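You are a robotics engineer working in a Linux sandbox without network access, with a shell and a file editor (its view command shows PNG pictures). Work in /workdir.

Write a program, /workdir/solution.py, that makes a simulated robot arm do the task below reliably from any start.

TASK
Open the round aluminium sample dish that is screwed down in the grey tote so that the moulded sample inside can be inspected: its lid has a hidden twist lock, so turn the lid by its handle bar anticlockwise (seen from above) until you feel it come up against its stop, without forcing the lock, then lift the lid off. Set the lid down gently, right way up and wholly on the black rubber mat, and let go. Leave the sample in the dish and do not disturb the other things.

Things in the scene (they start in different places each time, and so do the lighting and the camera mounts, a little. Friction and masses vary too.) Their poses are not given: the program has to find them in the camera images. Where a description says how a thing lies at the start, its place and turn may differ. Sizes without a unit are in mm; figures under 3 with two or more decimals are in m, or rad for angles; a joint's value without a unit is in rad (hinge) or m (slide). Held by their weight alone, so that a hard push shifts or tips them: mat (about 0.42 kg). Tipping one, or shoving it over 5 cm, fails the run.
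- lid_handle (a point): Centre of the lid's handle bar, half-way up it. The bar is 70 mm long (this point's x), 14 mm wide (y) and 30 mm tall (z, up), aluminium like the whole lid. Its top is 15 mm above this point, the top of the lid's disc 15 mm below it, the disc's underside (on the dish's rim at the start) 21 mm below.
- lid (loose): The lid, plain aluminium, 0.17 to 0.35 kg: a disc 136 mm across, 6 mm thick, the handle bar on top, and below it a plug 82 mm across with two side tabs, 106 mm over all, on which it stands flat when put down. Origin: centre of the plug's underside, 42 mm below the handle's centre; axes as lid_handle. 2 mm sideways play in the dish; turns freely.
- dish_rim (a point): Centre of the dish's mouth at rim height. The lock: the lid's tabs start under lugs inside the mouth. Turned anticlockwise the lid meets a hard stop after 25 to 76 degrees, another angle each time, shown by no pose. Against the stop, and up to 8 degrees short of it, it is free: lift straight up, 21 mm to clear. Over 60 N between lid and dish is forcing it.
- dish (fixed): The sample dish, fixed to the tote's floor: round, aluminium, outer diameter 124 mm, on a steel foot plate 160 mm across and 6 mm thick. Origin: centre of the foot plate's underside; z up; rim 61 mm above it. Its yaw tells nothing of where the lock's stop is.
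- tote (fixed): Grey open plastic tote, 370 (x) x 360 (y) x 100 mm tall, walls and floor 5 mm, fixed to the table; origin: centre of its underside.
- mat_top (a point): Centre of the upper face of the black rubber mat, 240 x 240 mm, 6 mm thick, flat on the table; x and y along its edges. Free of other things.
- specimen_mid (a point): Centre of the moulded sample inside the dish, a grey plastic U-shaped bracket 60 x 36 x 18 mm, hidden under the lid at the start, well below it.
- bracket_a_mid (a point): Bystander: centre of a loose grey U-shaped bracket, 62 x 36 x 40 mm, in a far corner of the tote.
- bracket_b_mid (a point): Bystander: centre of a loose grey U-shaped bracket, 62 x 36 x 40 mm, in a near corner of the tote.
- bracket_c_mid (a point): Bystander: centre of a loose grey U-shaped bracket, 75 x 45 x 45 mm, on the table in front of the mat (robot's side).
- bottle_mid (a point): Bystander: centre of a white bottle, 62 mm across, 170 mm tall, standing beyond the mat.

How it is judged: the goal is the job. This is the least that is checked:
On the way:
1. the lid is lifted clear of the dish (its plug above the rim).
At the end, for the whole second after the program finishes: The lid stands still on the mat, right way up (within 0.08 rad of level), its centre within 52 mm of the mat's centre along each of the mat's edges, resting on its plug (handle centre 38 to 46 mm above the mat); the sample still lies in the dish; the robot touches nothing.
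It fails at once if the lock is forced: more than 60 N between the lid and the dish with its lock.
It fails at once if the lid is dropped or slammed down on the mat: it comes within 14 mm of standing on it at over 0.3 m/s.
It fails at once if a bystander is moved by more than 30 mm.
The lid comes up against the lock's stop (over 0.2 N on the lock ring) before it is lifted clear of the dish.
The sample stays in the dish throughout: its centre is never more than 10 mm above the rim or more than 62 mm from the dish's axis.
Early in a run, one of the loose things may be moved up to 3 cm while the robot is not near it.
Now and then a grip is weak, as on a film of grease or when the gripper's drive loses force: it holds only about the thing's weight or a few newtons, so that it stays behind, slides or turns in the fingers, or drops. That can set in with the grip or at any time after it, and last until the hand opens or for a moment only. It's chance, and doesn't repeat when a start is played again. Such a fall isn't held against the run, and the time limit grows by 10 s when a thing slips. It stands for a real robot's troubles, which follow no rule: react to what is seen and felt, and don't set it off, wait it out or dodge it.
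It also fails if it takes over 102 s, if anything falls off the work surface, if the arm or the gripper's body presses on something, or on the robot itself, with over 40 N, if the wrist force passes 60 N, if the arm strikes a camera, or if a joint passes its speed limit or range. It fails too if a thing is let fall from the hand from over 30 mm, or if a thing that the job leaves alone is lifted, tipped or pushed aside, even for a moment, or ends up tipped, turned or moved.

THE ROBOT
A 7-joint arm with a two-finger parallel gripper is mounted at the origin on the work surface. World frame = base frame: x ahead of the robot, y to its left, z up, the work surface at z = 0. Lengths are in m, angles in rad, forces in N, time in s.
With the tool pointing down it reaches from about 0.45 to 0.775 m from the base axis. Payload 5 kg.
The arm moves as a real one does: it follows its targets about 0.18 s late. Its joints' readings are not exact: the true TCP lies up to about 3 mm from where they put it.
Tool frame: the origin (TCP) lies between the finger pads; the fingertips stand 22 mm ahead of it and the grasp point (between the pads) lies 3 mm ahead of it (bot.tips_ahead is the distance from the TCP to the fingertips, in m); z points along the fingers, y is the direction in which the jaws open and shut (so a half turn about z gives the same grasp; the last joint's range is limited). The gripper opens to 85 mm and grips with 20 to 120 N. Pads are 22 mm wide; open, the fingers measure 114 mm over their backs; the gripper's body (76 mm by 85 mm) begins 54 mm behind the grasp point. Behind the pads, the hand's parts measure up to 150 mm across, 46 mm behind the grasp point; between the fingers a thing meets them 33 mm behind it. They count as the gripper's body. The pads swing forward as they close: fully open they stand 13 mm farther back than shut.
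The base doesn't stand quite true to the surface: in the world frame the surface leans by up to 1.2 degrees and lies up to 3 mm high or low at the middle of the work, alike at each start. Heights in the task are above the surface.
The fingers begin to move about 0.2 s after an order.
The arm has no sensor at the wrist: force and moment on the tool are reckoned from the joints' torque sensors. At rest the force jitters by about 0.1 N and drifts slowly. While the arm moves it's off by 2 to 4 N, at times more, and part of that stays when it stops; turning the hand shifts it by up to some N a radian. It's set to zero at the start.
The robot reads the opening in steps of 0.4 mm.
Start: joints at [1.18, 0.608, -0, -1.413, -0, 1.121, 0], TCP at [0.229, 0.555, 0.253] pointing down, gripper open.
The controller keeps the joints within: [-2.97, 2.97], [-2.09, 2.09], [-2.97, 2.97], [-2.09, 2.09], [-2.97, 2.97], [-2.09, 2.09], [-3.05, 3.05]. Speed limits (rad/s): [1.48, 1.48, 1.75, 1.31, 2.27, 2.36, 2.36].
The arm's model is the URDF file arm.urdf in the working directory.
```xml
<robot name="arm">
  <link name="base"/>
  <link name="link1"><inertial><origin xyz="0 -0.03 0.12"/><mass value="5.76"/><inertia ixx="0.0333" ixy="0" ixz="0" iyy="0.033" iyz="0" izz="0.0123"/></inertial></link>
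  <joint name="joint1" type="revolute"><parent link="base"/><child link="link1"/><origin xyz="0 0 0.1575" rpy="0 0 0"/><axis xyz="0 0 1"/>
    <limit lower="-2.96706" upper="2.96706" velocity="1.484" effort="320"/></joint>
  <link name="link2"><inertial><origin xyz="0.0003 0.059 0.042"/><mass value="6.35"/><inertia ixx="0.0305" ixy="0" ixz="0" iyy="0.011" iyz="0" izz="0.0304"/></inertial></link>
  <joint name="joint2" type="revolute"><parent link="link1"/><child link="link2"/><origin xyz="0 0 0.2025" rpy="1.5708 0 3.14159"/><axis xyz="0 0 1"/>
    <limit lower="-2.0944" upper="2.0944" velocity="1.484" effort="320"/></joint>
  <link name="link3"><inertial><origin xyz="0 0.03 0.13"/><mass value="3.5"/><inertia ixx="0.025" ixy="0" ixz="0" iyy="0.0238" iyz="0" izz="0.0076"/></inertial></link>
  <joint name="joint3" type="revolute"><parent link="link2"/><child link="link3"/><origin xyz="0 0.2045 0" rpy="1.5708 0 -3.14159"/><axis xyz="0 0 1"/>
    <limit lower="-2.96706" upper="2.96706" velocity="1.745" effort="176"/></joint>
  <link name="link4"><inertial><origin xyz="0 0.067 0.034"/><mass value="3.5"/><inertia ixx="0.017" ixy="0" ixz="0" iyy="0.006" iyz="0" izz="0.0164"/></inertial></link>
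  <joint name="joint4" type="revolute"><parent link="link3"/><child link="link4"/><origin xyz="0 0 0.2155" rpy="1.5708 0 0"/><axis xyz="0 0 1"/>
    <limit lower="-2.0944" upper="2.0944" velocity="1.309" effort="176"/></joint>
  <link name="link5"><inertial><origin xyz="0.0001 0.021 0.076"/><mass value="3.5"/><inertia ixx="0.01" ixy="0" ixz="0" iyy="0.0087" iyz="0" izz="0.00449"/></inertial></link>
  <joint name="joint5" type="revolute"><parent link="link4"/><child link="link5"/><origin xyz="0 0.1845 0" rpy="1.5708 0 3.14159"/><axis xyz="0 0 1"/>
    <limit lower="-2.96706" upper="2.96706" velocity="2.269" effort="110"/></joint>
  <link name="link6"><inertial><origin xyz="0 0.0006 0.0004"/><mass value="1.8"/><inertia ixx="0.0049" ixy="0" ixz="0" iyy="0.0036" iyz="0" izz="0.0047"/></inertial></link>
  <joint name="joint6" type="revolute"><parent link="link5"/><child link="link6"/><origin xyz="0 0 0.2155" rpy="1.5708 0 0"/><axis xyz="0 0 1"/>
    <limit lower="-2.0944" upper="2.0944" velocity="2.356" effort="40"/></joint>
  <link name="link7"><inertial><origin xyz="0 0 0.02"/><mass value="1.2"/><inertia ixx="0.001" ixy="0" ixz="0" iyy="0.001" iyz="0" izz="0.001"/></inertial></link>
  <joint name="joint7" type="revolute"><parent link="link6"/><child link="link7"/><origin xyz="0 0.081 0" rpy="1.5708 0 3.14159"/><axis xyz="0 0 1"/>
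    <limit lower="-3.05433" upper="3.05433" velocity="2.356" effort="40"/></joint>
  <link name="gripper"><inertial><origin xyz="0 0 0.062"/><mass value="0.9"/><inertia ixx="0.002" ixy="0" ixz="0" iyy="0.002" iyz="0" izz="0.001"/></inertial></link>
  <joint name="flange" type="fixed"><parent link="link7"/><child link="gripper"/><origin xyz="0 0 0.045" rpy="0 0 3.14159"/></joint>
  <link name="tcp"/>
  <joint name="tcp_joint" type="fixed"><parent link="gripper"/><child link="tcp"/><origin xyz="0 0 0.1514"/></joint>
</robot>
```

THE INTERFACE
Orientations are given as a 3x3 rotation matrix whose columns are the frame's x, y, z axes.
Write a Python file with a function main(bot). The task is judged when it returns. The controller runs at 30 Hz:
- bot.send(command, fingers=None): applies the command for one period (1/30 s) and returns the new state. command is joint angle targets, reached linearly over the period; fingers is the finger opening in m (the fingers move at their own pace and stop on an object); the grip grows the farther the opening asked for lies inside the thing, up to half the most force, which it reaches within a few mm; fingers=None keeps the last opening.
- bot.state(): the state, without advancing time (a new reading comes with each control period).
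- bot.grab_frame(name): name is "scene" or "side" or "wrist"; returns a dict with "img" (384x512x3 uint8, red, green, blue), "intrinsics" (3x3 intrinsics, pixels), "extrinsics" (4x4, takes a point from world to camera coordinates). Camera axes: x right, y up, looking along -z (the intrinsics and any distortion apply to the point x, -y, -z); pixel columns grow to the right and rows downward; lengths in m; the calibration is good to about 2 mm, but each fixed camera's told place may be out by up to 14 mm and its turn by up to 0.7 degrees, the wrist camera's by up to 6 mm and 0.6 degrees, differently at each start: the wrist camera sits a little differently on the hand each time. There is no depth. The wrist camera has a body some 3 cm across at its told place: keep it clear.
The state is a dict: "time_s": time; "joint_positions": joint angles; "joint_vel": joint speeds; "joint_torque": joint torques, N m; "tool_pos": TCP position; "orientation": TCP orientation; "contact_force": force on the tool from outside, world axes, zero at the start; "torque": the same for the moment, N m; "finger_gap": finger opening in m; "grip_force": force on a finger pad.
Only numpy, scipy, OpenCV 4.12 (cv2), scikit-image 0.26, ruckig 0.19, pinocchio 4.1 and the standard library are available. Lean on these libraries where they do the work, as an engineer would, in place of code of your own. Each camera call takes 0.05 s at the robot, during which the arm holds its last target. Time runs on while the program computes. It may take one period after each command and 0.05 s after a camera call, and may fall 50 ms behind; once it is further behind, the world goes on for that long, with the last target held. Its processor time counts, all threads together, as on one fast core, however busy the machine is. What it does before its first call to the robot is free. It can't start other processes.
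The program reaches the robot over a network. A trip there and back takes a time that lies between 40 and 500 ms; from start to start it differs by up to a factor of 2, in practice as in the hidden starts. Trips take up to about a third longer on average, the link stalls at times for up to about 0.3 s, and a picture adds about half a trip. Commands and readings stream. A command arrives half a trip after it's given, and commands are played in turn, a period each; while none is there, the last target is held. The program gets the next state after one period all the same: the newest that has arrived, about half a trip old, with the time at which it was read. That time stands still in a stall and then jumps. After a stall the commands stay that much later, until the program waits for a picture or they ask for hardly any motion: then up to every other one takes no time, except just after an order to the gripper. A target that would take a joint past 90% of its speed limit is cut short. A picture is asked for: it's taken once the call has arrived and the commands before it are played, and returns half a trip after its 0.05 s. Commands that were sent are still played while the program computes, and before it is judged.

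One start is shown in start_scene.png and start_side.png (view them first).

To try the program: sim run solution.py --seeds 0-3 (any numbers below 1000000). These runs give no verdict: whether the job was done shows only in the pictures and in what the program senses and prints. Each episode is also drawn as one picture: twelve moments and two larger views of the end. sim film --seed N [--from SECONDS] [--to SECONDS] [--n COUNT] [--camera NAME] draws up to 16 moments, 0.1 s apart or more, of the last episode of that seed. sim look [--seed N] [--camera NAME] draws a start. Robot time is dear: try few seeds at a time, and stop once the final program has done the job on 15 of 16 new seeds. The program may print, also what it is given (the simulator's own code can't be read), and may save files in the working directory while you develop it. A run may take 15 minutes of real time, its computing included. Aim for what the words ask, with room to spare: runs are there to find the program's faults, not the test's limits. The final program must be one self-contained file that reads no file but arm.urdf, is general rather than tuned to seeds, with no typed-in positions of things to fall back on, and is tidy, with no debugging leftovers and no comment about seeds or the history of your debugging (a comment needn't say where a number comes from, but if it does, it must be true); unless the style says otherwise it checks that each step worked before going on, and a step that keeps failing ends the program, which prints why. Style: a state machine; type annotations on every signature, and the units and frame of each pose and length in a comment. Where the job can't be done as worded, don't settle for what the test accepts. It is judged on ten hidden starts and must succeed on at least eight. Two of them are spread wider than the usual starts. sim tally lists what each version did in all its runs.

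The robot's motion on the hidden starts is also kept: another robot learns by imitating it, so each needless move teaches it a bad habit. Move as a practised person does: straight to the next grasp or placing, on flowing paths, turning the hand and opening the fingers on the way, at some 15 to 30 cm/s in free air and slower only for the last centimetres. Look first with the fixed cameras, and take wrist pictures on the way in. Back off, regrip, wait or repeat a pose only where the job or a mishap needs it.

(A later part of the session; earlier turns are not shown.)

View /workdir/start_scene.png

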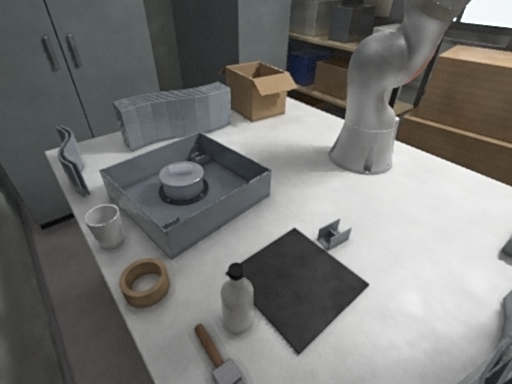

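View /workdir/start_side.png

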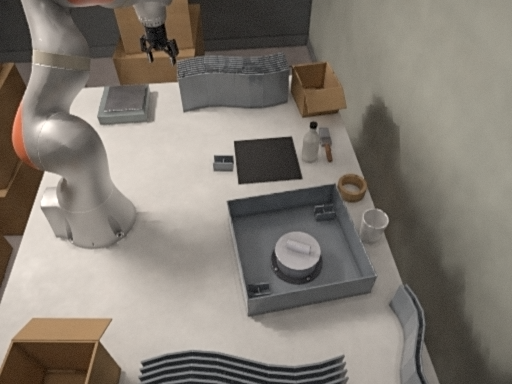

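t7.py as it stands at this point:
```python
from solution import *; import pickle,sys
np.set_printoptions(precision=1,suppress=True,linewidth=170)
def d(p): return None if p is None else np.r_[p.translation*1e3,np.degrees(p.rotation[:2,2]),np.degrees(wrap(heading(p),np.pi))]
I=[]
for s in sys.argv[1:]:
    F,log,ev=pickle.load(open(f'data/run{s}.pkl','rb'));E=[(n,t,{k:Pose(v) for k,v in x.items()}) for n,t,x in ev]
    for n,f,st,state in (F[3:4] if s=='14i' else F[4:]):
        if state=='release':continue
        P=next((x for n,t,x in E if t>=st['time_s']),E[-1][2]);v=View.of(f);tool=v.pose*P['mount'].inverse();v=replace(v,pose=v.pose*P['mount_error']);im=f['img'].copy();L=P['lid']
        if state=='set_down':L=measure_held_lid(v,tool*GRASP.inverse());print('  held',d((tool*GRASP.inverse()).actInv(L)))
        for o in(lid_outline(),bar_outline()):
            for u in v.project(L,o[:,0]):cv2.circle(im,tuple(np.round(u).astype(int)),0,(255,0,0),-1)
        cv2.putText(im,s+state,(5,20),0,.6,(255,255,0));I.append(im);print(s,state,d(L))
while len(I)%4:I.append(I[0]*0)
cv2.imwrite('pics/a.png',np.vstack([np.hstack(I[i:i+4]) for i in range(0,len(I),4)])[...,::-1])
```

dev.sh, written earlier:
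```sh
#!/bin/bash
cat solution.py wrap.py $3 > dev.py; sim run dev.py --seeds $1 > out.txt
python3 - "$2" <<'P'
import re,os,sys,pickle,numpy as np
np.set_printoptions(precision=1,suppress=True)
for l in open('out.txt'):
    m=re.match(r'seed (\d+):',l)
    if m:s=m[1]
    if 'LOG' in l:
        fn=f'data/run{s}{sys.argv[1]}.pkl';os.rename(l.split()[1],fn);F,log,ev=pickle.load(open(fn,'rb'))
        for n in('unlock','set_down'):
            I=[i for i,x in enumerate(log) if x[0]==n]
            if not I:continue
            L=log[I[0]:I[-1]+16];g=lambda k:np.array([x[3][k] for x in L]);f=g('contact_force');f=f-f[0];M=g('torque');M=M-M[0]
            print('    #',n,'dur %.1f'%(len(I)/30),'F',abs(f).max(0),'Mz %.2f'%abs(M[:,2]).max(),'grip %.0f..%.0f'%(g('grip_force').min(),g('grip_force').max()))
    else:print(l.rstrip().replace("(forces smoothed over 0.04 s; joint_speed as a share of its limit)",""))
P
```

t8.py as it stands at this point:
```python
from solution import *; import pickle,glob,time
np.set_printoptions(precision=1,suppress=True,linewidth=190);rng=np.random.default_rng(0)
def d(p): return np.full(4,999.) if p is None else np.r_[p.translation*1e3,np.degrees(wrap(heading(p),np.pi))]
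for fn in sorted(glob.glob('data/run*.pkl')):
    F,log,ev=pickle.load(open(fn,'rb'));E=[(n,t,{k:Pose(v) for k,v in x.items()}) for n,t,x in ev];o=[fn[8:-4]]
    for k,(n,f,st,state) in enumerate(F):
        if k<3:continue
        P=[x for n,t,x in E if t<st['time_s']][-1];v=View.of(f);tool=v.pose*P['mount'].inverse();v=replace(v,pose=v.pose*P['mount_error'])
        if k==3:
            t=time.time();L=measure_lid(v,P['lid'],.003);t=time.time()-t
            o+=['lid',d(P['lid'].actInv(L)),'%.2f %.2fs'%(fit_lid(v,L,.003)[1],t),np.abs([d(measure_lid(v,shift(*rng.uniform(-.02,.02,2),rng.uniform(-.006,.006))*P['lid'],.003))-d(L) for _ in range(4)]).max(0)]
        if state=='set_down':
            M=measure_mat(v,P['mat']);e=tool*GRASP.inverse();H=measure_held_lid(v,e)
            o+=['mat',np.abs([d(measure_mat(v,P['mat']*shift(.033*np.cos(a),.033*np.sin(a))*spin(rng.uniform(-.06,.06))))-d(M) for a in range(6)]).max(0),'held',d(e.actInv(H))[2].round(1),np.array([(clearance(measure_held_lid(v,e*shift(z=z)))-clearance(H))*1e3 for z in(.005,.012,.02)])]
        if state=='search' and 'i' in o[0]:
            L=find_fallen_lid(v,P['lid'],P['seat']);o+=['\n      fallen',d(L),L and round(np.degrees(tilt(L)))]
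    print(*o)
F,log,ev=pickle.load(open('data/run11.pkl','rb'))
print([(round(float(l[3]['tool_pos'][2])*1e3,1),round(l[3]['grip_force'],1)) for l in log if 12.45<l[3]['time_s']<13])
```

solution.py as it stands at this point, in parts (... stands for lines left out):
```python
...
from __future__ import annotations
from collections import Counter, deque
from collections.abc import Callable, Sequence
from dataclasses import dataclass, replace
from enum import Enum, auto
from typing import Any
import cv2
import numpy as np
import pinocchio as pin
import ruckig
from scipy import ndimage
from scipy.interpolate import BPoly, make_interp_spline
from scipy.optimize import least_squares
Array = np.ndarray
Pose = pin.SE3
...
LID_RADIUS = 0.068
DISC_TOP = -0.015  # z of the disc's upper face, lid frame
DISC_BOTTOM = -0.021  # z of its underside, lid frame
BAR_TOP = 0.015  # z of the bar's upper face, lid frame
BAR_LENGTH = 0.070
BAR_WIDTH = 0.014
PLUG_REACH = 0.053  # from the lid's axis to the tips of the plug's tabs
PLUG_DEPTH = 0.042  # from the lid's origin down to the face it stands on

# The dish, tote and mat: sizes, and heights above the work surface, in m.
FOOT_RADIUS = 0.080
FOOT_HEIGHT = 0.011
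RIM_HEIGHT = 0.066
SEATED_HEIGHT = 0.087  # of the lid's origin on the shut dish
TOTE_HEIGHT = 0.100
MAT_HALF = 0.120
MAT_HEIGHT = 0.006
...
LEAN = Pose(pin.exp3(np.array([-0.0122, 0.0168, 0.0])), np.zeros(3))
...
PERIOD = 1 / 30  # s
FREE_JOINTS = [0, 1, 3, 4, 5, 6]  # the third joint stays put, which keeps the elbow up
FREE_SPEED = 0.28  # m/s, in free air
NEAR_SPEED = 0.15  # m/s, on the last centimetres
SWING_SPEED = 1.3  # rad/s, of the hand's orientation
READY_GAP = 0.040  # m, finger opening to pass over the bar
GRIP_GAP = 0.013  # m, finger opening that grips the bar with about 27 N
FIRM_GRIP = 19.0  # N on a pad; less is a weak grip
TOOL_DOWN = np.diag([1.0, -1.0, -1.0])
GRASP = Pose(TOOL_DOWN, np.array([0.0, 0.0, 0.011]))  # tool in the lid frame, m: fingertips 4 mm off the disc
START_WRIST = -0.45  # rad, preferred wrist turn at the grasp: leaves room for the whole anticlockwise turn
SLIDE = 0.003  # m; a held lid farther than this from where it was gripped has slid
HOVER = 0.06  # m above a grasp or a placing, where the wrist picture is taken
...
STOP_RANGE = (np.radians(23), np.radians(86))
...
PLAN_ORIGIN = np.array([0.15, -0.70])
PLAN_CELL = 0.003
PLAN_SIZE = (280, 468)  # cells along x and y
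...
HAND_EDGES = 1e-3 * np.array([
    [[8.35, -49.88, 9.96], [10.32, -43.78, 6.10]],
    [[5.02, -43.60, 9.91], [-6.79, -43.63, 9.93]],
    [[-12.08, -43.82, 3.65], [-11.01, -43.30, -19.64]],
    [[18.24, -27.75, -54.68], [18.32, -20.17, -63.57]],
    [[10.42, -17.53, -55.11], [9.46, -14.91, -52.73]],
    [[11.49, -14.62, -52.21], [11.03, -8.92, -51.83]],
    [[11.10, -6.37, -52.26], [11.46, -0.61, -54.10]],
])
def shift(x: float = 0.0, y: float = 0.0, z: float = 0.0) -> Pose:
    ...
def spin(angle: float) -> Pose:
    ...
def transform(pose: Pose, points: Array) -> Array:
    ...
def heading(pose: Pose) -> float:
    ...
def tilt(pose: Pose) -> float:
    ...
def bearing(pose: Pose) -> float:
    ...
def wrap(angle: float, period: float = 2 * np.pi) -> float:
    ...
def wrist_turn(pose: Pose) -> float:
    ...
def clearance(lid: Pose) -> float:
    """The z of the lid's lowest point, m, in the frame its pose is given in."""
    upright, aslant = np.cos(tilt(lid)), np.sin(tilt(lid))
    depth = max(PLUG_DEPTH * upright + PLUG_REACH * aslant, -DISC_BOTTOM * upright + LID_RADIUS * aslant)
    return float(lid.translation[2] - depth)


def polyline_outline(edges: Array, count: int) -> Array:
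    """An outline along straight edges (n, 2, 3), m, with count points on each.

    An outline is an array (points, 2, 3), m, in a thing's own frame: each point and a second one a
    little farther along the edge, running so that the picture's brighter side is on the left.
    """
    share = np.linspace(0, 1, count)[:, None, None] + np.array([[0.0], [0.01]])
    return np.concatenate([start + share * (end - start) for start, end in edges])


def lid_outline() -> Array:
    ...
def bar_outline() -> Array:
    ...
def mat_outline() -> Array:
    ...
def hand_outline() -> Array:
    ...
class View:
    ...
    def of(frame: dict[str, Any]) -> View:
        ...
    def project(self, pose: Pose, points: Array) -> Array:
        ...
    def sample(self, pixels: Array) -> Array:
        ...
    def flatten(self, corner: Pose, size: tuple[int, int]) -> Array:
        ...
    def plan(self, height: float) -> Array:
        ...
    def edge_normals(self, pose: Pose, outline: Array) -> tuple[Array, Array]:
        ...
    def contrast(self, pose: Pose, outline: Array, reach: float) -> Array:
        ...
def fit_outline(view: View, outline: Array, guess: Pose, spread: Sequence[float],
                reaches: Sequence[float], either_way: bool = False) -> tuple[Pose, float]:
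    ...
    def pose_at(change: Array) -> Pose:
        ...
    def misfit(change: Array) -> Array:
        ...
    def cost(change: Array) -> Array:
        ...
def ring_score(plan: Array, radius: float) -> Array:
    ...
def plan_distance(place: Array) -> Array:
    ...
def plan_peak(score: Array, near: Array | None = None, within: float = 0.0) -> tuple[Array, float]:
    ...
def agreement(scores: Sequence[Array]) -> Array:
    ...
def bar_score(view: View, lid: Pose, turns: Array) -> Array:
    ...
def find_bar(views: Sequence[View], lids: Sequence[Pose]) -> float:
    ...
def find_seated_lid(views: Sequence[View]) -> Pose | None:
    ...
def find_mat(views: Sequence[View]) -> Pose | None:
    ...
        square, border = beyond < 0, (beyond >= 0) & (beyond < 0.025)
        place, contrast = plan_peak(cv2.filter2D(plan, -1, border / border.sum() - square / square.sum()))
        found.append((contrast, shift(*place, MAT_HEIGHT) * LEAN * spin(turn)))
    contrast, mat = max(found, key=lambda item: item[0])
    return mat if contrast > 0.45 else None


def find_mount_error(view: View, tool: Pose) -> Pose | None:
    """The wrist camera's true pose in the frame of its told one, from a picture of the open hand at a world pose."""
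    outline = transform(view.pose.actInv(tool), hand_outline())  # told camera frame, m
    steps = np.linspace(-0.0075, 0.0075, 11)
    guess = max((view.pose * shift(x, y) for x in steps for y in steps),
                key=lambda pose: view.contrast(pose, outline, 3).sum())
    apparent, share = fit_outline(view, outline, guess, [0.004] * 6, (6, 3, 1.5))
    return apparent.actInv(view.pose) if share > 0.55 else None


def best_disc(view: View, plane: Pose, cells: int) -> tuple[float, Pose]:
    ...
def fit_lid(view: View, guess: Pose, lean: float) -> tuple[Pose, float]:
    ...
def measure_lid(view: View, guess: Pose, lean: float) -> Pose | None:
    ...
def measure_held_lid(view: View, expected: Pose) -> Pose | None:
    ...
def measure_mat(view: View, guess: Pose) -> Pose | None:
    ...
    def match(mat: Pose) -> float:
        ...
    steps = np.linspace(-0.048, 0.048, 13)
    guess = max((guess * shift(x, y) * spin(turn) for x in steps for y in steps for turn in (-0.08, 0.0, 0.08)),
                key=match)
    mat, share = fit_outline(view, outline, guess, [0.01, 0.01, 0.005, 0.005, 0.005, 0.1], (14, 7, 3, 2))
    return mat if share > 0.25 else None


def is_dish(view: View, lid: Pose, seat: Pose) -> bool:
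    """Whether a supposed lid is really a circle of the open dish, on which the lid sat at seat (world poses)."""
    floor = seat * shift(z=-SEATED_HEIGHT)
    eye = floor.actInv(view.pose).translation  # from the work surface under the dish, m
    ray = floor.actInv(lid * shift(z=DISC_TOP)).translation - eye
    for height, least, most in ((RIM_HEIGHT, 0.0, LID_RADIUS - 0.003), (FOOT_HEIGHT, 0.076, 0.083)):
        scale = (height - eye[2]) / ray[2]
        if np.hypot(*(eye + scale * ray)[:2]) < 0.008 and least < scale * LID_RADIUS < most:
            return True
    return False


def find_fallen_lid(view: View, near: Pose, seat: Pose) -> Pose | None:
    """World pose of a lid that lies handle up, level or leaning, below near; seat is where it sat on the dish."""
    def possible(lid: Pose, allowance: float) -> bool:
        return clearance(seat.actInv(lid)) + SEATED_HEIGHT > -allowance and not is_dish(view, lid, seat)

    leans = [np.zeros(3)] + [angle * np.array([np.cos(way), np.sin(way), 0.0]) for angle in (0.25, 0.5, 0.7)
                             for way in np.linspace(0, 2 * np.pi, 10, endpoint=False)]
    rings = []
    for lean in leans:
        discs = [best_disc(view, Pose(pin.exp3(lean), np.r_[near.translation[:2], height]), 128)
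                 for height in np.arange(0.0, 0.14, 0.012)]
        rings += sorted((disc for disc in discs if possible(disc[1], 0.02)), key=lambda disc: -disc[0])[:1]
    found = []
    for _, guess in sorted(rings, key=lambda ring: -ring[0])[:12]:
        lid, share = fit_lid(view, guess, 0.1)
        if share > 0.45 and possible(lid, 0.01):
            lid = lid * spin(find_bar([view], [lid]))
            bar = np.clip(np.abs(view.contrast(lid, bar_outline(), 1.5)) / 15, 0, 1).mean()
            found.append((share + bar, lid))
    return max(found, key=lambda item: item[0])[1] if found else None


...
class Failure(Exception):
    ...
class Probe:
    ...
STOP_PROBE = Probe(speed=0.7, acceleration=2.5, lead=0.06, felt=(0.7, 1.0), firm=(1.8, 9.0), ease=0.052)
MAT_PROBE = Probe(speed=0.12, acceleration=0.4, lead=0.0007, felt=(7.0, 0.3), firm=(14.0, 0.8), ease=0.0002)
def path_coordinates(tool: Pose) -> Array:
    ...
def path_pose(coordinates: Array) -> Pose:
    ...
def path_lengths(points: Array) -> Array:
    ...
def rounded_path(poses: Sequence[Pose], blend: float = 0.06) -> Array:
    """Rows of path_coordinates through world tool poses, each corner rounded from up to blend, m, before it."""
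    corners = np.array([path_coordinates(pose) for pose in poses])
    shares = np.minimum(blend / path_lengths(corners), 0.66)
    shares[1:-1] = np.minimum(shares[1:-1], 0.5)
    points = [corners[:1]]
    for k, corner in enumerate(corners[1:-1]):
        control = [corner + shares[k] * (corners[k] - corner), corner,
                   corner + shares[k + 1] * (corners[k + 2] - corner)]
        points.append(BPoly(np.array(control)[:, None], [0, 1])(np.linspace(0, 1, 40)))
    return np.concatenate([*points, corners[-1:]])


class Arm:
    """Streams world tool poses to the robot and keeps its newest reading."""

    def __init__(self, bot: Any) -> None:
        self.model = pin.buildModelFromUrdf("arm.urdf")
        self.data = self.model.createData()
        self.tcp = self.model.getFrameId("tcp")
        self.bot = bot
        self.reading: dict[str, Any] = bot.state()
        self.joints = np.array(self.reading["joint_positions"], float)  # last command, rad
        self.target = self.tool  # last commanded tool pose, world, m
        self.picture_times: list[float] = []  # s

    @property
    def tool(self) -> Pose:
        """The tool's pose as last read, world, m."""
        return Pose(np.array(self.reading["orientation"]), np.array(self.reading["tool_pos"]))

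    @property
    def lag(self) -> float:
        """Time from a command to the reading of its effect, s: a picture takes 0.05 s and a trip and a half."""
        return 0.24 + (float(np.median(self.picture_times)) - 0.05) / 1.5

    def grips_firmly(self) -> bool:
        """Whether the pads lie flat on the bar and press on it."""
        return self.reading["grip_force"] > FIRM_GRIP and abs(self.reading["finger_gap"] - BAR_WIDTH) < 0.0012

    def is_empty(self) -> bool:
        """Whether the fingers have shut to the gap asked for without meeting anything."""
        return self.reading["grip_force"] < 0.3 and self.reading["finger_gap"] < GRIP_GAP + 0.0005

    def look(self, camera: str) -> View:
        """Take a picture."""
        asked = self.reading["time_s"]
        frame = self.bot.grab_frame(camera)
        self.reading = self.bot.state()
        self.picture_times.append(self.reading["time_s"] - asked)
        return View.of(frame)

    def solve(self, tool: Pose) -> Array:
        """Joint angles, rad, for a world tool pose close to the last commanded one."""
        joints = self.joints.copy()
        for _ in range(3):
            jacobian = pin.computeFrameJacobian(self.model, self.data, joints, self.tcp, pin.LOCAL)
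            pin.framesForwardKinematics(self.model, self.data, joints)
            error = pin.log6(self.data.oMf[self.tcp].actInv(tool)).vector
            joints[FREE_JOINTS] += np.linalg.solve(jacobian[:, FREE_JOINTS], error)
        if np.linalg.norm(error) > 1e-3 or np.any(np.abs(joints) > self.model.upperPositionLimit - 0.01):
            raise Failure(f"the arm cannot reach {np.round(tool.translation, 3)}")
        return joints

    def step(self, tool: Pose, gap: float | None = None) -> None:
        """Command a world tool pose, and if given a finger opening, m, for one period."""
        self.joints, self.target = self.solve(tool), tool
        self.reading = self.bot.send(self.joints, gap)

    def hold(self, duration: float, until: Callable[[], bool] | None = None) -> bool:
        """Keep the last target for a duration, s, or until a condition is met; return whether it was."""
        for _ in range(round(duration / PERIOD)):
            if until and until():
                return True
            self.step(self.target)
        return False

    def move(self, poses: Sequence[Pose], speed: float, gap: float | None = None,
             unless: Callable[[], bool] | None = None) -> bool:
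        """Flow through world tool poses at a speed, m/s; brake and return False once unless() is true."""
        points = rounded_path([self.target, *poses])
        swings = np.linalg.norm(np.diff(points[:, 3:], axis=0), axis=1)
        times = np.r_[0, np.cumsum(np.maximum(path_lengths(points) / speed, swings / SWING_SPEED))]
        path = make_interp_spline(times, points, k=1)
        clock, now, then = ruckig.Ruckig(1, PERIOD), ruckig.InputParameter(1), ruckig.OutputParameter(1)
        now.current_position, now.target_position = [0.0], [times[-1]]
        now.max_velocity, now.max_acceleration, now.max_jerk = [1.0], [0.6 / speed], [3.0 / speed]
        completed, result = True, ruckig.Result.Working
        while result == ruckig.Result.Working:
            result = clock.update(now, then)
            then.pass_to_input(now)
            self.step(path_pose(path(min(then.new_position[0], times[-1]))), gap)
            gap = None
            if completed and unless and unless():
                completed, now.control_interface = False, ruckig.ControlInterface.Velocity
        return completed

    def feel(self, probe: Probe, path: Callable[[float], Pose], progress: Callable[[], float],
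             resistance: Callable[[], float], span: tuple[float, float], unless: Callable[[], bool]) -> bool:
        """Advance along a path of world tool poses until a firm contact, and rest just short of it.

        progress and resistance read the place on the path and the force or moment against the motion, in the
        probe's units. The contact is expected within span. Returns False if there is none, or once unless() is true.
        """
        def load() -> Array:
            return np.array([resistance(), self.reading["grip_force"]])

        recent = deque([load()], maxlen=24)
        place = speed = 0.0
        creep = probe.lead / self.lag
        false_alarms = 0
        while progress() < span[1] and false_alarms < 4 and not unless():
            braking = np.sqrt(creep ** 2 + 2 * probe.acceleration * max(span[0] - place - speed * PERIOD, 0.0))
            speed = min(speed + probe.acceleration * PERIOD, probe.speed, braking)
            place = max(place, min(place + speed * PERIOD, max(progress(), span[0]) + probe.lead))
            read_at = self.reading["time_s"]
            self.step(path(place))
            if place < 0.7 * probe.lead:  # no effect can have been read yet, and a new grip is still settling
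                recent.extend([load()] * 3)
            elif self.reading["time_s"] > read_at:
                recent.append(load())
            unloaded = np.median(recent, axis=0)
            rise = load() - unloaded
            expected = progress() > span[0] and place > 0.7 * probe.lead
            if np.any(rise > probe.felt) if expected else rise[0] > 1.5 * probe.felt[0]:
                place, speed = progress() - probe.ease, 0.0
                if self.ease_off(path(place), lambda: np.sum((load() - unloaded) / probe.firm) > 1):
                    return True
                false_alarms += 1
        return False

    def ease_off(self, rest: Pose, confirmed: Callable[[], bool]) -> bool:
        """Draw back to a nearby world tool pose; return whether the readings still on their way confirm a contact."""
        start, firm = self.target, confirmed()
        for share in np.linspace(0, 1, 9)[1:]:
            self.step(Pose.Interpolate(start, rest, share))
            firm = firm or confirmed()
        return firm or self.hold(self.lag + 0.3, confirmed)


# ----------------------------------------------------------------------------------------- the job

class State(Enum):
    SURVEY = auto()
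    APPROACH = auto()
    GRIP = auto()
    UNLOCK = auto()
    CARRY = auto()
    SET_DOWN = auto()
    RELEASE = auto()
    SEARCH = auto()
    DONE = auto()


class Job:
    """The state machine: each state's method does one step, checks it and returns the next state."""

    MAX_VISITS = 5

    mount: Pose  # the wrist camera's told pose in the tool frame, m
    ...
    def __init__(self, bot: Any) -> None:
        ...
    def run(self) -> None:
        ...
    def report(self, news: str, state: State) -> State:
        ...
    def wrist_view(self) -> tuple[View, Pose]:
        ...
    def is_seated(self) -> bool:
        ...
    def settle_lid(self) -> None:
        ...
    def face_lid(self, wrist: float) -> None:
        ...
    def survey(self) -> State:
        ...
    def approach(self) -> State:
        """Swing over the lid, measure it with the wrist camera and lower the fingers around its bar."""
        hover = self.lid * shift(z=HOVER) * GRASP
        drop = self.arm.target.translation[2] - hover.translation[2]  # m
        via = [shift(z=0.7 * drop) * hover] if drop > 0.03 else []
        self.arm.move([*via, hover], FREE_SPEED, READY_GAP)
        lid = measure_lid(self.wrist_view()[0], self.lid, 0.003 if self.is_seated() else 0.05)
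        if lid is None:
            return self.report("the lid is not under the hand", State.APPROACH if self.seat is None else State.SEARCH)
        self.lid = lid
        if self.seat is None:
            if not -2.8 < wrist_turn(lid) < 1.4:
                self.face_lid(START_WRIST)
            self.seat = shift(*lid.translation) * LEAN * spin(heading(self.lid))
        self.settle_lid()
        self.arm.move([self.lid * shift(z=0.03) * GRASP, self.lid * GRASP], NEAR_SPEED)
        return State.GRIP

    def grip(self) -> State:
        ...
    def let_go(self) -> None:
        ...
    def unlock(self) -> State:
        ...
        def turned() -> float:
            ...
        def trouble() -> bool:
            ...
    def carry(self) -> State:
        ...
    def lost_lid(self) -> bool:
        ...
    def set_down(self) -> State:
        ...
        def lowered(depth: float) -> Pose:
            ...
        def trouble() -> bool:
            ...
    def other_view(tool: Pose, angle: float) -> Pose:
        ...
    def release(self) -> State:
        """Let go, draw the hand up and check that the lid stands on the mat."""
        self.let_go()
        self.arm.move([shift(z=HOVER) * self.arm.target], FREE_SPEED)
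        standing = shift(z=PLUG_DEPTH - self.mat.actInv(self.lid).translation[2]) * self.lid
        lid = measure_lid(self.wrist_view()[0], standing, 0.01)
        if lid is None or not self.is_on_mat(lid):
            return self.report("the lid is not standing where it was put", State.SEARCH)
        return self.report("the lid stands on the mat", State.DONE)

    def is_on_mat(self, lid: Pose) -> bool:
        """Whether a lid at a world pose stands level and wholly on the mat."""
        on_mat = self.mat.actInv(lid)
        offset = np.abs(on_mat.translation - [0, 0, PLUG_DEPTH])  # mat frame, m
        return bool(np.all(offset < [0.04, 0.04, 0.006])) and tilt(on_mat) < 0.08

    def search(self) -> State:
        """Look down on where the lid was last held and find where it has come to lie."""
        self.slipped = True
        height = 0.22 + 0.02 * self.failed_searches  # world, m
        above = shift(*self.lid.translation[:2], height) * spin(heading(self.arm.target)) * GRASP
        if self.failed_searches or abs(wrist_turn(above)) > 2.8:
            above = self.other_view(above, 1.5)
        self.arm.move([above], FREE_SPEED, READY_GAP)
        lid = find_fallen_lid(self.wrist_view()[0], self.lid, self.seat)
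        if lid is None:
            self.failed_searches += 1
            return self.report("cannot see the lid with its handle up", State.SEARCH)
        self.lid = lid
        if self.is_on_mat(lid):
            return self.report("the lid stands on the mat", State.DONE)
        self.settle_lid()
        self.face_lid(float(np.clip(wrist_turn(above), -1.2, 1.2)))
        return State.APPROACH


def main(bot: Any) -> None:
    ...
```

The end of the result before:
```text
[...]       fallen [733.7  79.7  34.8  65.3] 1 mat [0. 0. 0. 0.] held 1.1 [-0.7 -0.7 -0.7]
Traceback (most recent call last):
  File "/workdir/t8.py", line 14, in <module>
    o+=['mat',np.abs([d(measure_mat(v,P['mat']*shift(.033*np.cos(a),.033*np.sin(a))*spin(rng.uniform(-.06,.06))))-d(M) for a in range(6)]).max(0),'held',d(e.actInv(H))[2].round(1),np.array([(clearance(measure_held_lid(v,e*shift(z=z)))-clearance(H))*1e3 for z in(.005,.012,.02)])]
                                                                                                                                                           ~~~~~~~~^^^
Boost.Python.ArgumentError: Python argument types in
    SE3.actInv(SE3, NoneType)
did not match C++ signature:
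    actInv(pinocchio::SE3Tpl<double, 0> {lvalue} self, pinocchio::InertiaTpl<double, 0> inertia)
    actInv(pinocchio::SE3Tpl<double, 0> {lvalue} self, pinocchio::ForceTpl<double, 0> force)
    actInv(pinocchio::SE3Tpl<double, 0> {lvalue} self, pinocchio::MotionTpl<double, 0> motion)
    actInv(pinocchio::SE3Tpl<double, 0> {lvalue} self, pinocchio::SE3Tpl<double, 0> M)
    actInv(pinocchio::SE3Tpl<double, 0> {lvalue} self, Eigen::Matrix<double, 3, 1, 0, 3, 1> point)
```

```bash
cd /workdir; sed -i "s/if state=='set_down':/if state=='set_down' and st['grip_force']>1:/" t8.py; python3 t8.py | tail -n +16
```

```text
      fallen [733.7  79.7  34.8  65.3] 1 mat [0. 0. 0. 0.] held 1.1 [-0.7 -0.7 -0.7]
16i lid [ -8.  -10.   -6.4   0.5] 0.89 0.06s [0. 0. 0. 0.] 
      fallen [ 565.7 -192.5   47.6   -2.7] 1
2 lid [ -6.9 -20.5   0.1  -1.2] 0.91 0.06s [0. 0. 0. 0.] mat [0. 0. 0. 0.] held 1.4 [ 0.3 -0.7 -0.7]
3 lid [-15.5   4.6  -5.7   0.3] 0.87 0.06s [0. 0. 0. 0.] mat [0. 0. 0. 0.] held 1.3 [-0.7 -0.5 -0.5]
4 lid [ 4.6  9.4 -2.4 -1. ] 0.91 0.06s [0. 0. 0. 0.] mat [0. 0. 0. 0.] held -0.1 [-0.6 -0.6 -0.6]
5 lid [-2.2  2.6 -5.4 -1. ] 0.89 0.06s [0. 0. 0. 0.]
5b lid [-2.2  2.6 -5.4 -1. ] 0.90 0.06s [0. 0. 0. 0.] mat [0. 0. 0. 0.] held 0.2 [0.2 0.2 0.2]
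6 lid [  3.  -10.    0.5  -1.5] 0.90 0.06s [0.  0.  0.  0.3]
6b lid [  3.  -10.    0.5  -1.3] 0.89 0.06s [0. 0. 0. 0.] mat [0. 0. 0. 0.] held -0.2 [-0.9 -1.  -0.9]
7 lid [ 5.3 -0.6 -6.3 -1.3] 0.90 0.06s [0. 0. 0. 0.] mat [0. 0. 0. 0.] held 1.1 [-0.1 -0.3 -0.4]
8 lid [-10.2   4.7  -0.1  -0.8] 0.85 0.07s [0. 0. 0. 0.] mat [0. 0. 0. 0.] held 1.2 [-0.4 -0.3 -0.3]
9 lid [ 4.9  4.7 -5.6 -1.3] 0.87 0.06s [0. 0. 0. 0.] mat [0. 0. 0. 0.] held 1.2 [0.4 0.8 0.7]
[(98.7, 27.2), (98.7, 27.2), (98.8, 27.1), (99.0, 26.9), (99.4, 26.8), (100.1, 26.5), (100.8, 26.1), (101.5, 25.8), (104.7, 24.3), (107.2, 23.1), (110.4, 21.8), (113.2, 20.6), (118.6, 18.1), (123.6, 15.0), (127.8, 8.1), (135.5, 0.0), (138.8, 0.0)]
```

```bash
cd /workdir; cat > inj2.py <<'E'
def HOOK(s,g):
    n=s.ev[-1][0];c=sum(e[0]==n for e in s.ev)
    if n=='grip' and c==1 and g==.013:return .0139
    if n=='unlock' and c==1:
        s.k=getattr(s,'k',0)+1
        if s.k==14:return .0139
    if n=='carry' and c==1:
        s.j=getattr(s,'j',0)+1
        if s.j==55:return .0142
        if s.j==58:return .013
    return g
E
./dev.sh 17 i inj2.py; for a in "14 33" "18 31"; do set -- $a; (cat inj.py; echo KK=$2) > i.py; ./dev.sh $1 j i.py; done; python3 t7.py 17i 14j 18j
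```

View /workdir/pics/a.png

```text
seed 17: ran (29.84 s, 1.71 s of it while the program computed)
  peaks : {'wrist_N': 6.42, 'joint_speed': 0.35}
  printed:
    # unlock dur 10.5 F [2.9 4.1 7.7] Mz 1.78 grip 0..49
      8.6 s: the grip is weak
     10.5 s: the grip weakened or the lid jammed while turning
     22.8 s: felt the stop after 76 degrees
     25.4 s: the lid slipped out of the fingers
     27.1 s: the lid stands on the mat
seed 17 drawn, picture: /workdir/pics/film_46_17.png
1 run
seed 14: ran (35.73 s, 1.75 s of it while the program computed)
  peaks : {'wrist_N': 7.74, 'joint_speed': 0.34}
  printed:
    # unlock dur 7.9 F [2.3 2.5 7.2] Mz 1.50 grip 0..48
    # set_down dur 3.1 F [2.4 1.4 8.9] Mz 0.16 grip 0..27
      7.1 s: the grip weakened or the lid jammed while turning
     17.2 s: felt the stop after 64 degrees
     19.7 s: the lid slipped out of the fingers
    # touch after creep of 2.37 mm
     32.6 s: the mat bears the lid
     34.2 s: the lid stands on the mat
seed 14 drawn, picture: /workdir/pics/film_47_14.png
1 run
seed 18: stopped at 28.98 s: the force at the wrist passed 60 N (28.98 s, 2.95 s of it while the program computed)
  peaks : {'wrist_N': 61.27, 'joint_speed': 0.6}
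  printed:
    # unlock dur 9.7 F [2.3 3.  9.3] Mz 1.72 grip 26..49
     16.3 s: felt the stop after 71 degrees
     18.7 s: the lid slipped out of the fingers
     20.6 s: cannot see the lid with its handle up
seed 18 drawn, picture: /workdir/pics/film_48_18.png
1 run
17i approach [ 493.8 -202.    86.7    1.     0.7  -50.6]
17i search [588.6 138.5 170.7   1.    0.7   0. ]
14j approach [644.7 212.7  79.5   1.    0.7  37.2]
14j search [644.1  88.4  47.6   0.3  11.8  88.8]
14j approach [643.5  86.1  51.3  -1.4  10.5  88.4]
  held [ 0.8 -0.   0.   0.5 -0.   0. ]
14j set_down [ 508.8 -313.7  113.1    1.     1.1   88.4]
18j search [504.4 -76.1 175.4   1.    0.7 -52.5]
18j search [472.5  59.5  89.3  27.5 -17.4  80.6]
18j approach [472.4  73.4  77.4  25.6 -17.9  78. ]
```

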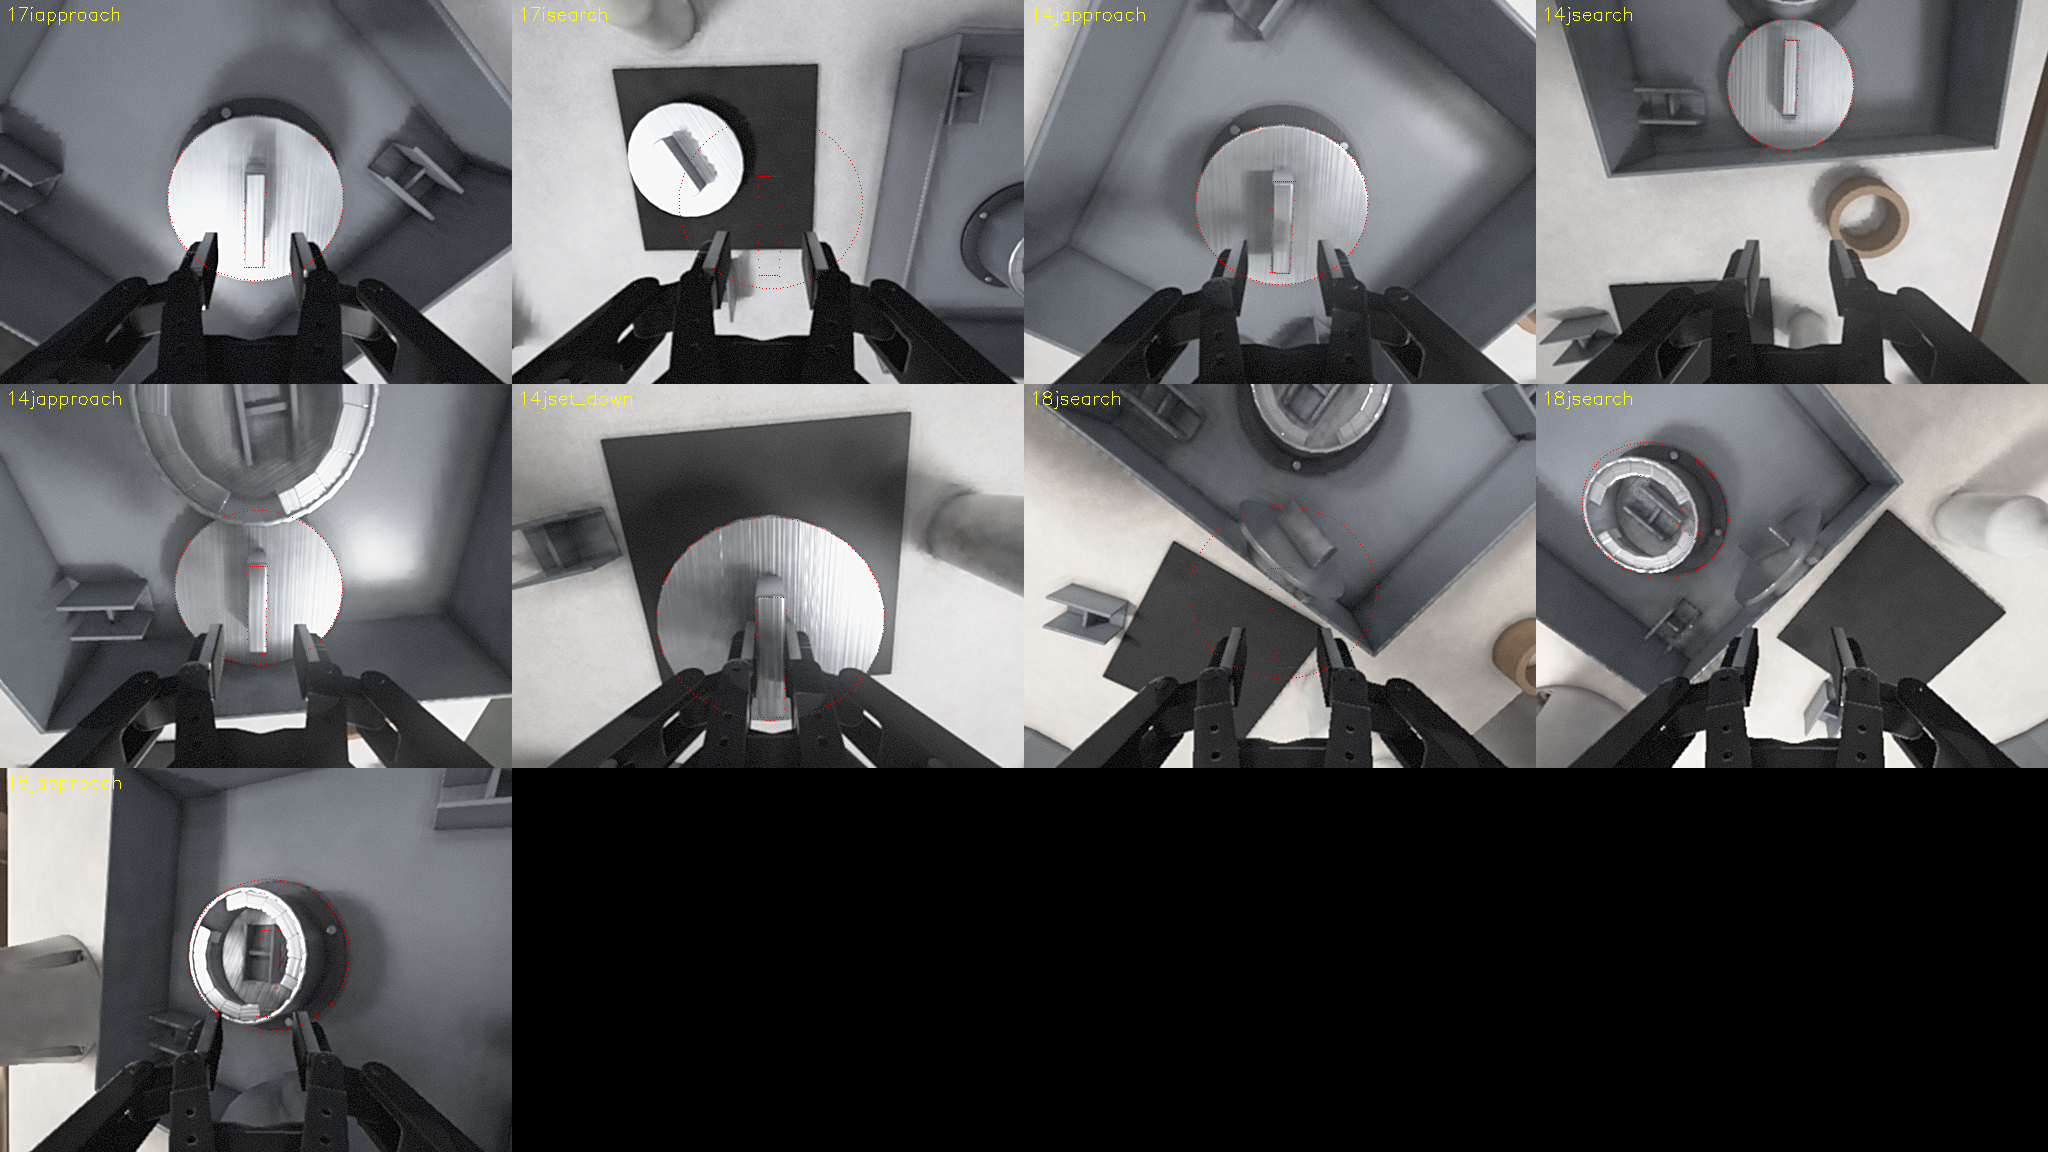

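```bash
cd /workdir; python3 - <<'E'
import pickle
F,log,ev=pickle.load(open('data/run14j.pkl','rb'))
for l in log:
    st=l[3]
    if 6.7<st['time_s']<7.9:print(l[0],st['time_s'],round(st['finger_gap']*1e3,2),round(st['grip_force'],2),st['contact_force'].round(1))
s=open('solution.py').read()
def cut(a,b,new):
    global s
    i=s.index(a);j=s.index(b,i);s=s[:i]+new+s[j:]
def rep(a,b):
    global s
    assert a in s,a
    s=s.replace(a,b)
cut("def is_dish","    leans = [",'''def has_room(lid: Pose, seat: Pose, allowance: float) -> bool:
    """Whether a lid could lie at a world pose without sinking over allowance, m, into the table or the dish.

    seat is the world pose at which the lid sat on the dish.
    """
    placed = (seat * shift(z=-SEATED_HEIGHT)).actInv(lid)  # from the work surface under the dish, m
    edge = transform(placed * shift(z=DISC_BOTTOM - DISC_TOP), lid_outline()[:, 0])
    underside = np.concatenate([edge.mean(axis=0) + share * (edge - edge.mean(axis=0)) for share in (0.4, 0.7, 1.0)])
    sunk = np.minimum(DISH_RADIUS - np.hypot(underside[:, 0], underside[:, 1]), RIM_HEIGHT - underside[:, 2])
    return clearance(placed) > -allowance and sunk.max() < allowance


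def streakiness(view: View, lid: Pose) -> float:
    """Share of the shading on the disc of a lid at a world pose that runs along the bar, as its brushing does."""
    span = np.linspace(-0.044, 0.044, 60)
    along, across = np.meshgrid(span, span)
    levels = view.sample(view.project(lid, np.stack([along, across, np.full_like(along, DISC_TOP)], -1)))
    crosswise, lengthwise = (np.abs(np.diff(levels, axis=axis)).mean() for axis in (0, 1))
    return float(crosswise / (crosswise + lengthwise + 1e-6))


def find_fallen_lid(view: View, near: Pose, seat: Pose) -> Pose | None:
    """World pose of a lid that lies handle up, level or leaning, below near; seat is where it sat on the dish."""
''') if False else None
rep("def find_fallen_lid",'''def has_room(lid: Pose, seat: Pose, allowance: float) -> bool:
    """Whether a lid at a world pose sinks less than allowance, m, into the table and into the dish under seat."""
    placed = (seat * shift(z=-SEATED_HEIGHT)).actInv(lid)  # from the work surface under the dish, m
    rings = np.concatenate([lid_outline()[:, 0] * [share, share, 0.0] for share in (0.4, 0.7, 1.0)])
    underside = transform(placed * shift(z=DISC_BOTTOM), rings)
    sunk = np.minimum(DISH_RADIUS - np.hypot(underside[:, 0], underside[:, 1]), RIM_HEIGHT - underside[:, 2])
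    return bool(clearance(placed) > -allowance and sunk.max() < allowance)


def find_fallen_lid''')
rep("clearance(seat.actInv(lid)) + SEATED_HEIGHT > -allowance and","has_room(lid, seat, allowance) and")
rep("FOOT_RADIUS = 0.080","DISH_RADIUS = 0.062\nFOOT_RADIUS = 0.080")
rep("share > 0.45 and possible(lid, 0.01)","share > 0.55 and possible(lid, 0.008)")
rep('''        if lid is None:
            return self.report("the lid is not under''','''        if lid is None or (self.seat is not None and not has_room(lid, self.seat, 0.008)):
            return self.report("the lid is not under''')
rep("        lid = find_fallen_lid(self.wrist_view()[0], self.lid","        view, _ = self.wrist_view()\n        lid = find_fallen_lid(view, self.lid")
rep('''        if self.is_on_mat(lid):
''','''        mat = measure_mat(view, self.mat)
        if mat is not None and stands_on_mat(lid, mat):
''')
rep("not self.is_on_mat(lid)","not stands_on_mat(lid, self.mat)")
cut("    def is_on_mat","    def search","")
rep("def polyline_outline",'''def stands_on_mat(lid: Pose, mat: Pose) -> bool:
    """Whether the lid stands level and wholly on the mat (world poses), with room to spare."""
    placed = mat.actInv(lid)
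    offset = np.abs(placed.translation - [0, 0, PLUG_DEPTH])  # mat frame, m
    return bool(np.all(offset < [0.04, 0.04, 0.006])) and tilt(placed) < 0.08


def polyline_outline''')
open('solution.py','w').write(s)
E
cat > t9.py <<'E'
from solution import *; import pickle,glob
np.set_printoptions(precision=1,suppress=True)
for fn in sorted(glob.glob('data/run*.pkl')):
    F,log,ev=pickle.load(open(fn,'rb'));E=[(n,t,{k:Pose(v) for k,v in x.items()}) for n,t,x in ev]
    for n,f,st,state in [f for f in F if f[3]=='search'][:2]:
        P=[x for n,t,x in E if t<st['time_s']][-1];v=View.of(f);v=replace(v,pose=v.pose*P['mount_error'])
        L=find_fallen_lid(v,P['lid'],P['seat']);print(fn,L and (L.translation*1e3,round(np.degrees(tilt(L))),round(fit_lid(v,L,.01)[1],2)))
E
python3 t9.py
```

```text
unlock 6.7333 13.69 24.75 [-0.8  1.7  2.5]
unlock 6.7667 13.69 17.61 [-0.5  2.1  2.7]
unlock 6.8083 13.69 16.0 [-0.8  0.8  2.3]
unlock 6.8333 13.69 15.76 [-0.6  0.4  2. ]
unlock 6.8667 13.69 15.66 [-0.9  0.5  1.9]
unlock 6.9 13.69 15.62 [-1.6  0.2  2.1]
unlock 6.9417 13.69 15.61 [-1.5 -0.   2.4]
unlock 6.9667 13.69 15.61 [-0.8  0.4  3.3]
unlock 6.9917 13.69 15.61 [-0.9  0.3  3. ]
unlock 7.0333 13.69 15.61 [ 0.1  1.5 -0.2]
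unlock 7.0667 13.69 15.6 [-1.4  0.1  1. ]
approach 7.1 13.69 15.6 [-1.8  0.8  2.7]
approach 7.1417 13.69 15.6 [-0.1 -0.2  3.4]
approach 7.1667 13.69 15.59 [0.2 0.6 2.9]
approach 7.2083 13.69 15.6 [ 0.1 -0.5  3.1]
approach 7.2333 13.69 15.59 [0.3 1.1 3. ]
approach 7.2583 16.15 0.0 [-0.   0.5  0.5]
approach 7.3 22.11 0.0 [0.4 0.8 1.3]
approach 7.3417 28.43 0.0 [-0.1  0.5  0.8]
approach 7.3667 31.94 0.0 [-0.2  0.9  0.5]
approach 7.3917 35.8 0.0 [-0.8  0.9  0.7]
approach 7.4333 39.66 0.0 [-1.   0.7  0.2]
approach 7.4667 40.01 0.0 [-0.2  0.5  0.1]
approach 7.5 40.01 0.0 [-0.4  0.9 -0.2]
approach 7.5417 40.01 0.0 [-1.2  1.2 -0.7]
approach 7.5667 40.01 0.0 [-1.2  1.2 -1. ]
approach 7.6083 40.01 0.0 [-1.7  0.8 -1.6]
approach 7.6333 40.01 0.0 [-0.7  0.9 -3. ]
approach 7.6667 40.01 0.0 [-1.2  0.4 -2.8]
approach 7.6833 40.01 0.0 [-0.   0.9 -3.2]
approach 7.7333 40.01 0.0 [-0.3  1.6 -2.4]
approach 7.7667 40.01 0.0 [-0.7 -0.1 -2.7]
approach 7.8 40.01 0.0 [-1.2  0.1 -4. ]
approach 7.8333 40.01 0.0 [-0.6  0.8 -2.1]
approach 7.8667 40.01 0.0 [-0.2  1.3 -2.7]
approach 7.8917 40.01 0.0 [-0.2  1.  -1.5]
data/run10i.pkl (array([ 584.5, -154.3,   84.7]), 1, 0.97)
data/run11.pkl (array([ 421.7, -295.6,   88. ]), 4, 0.99)
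data/run12.pkl (array([616.1, 165.9,  81. ]), 0, 1.0)
data/run12.pkl (array([615.6, 165.5,  81.1]), 0, 1.0)
data/run12i.pkl (array([619.1, 163.8,  95. ]), 15, 0.88)
data/run13i.pkl (array([619. , 120.9,  95.3]), 17, 0.91)
data/run14j.pkl (array([644.1,  88.4,  47.6]), 12, 0.99)
data/run15i.pkl (array([734.6,  78.2,  33.4]), 3, 1.0)
data/run15i.pkl (array([733.7,  79.7,  34.8]), 1, 0.87)
data/run16i.pkl (array([ 565.7, -192.5,   47.6]), 1, 1.0)
data/run17i.pkl (array([595.1, 238.4,  41.7]), 2, 1.0)
data/run18j.pkl None
data/run18j.pkl (array([472.5,  59.5,  89.3]), 35, 0.61)
data/run5.pkl (array([444.6, 316.4,  82.5]), 1, 0.99)
data/run5.pkl (array([444.4, 316.3,  82.5]), 2, 0.99)
data/run6.pkl (array([ 457.9, -175.3,   87.4]), 2, 0.99)
data/run6.pkl (array([ 458.2, -175.3,   87.4]), 2, 0.99)
```

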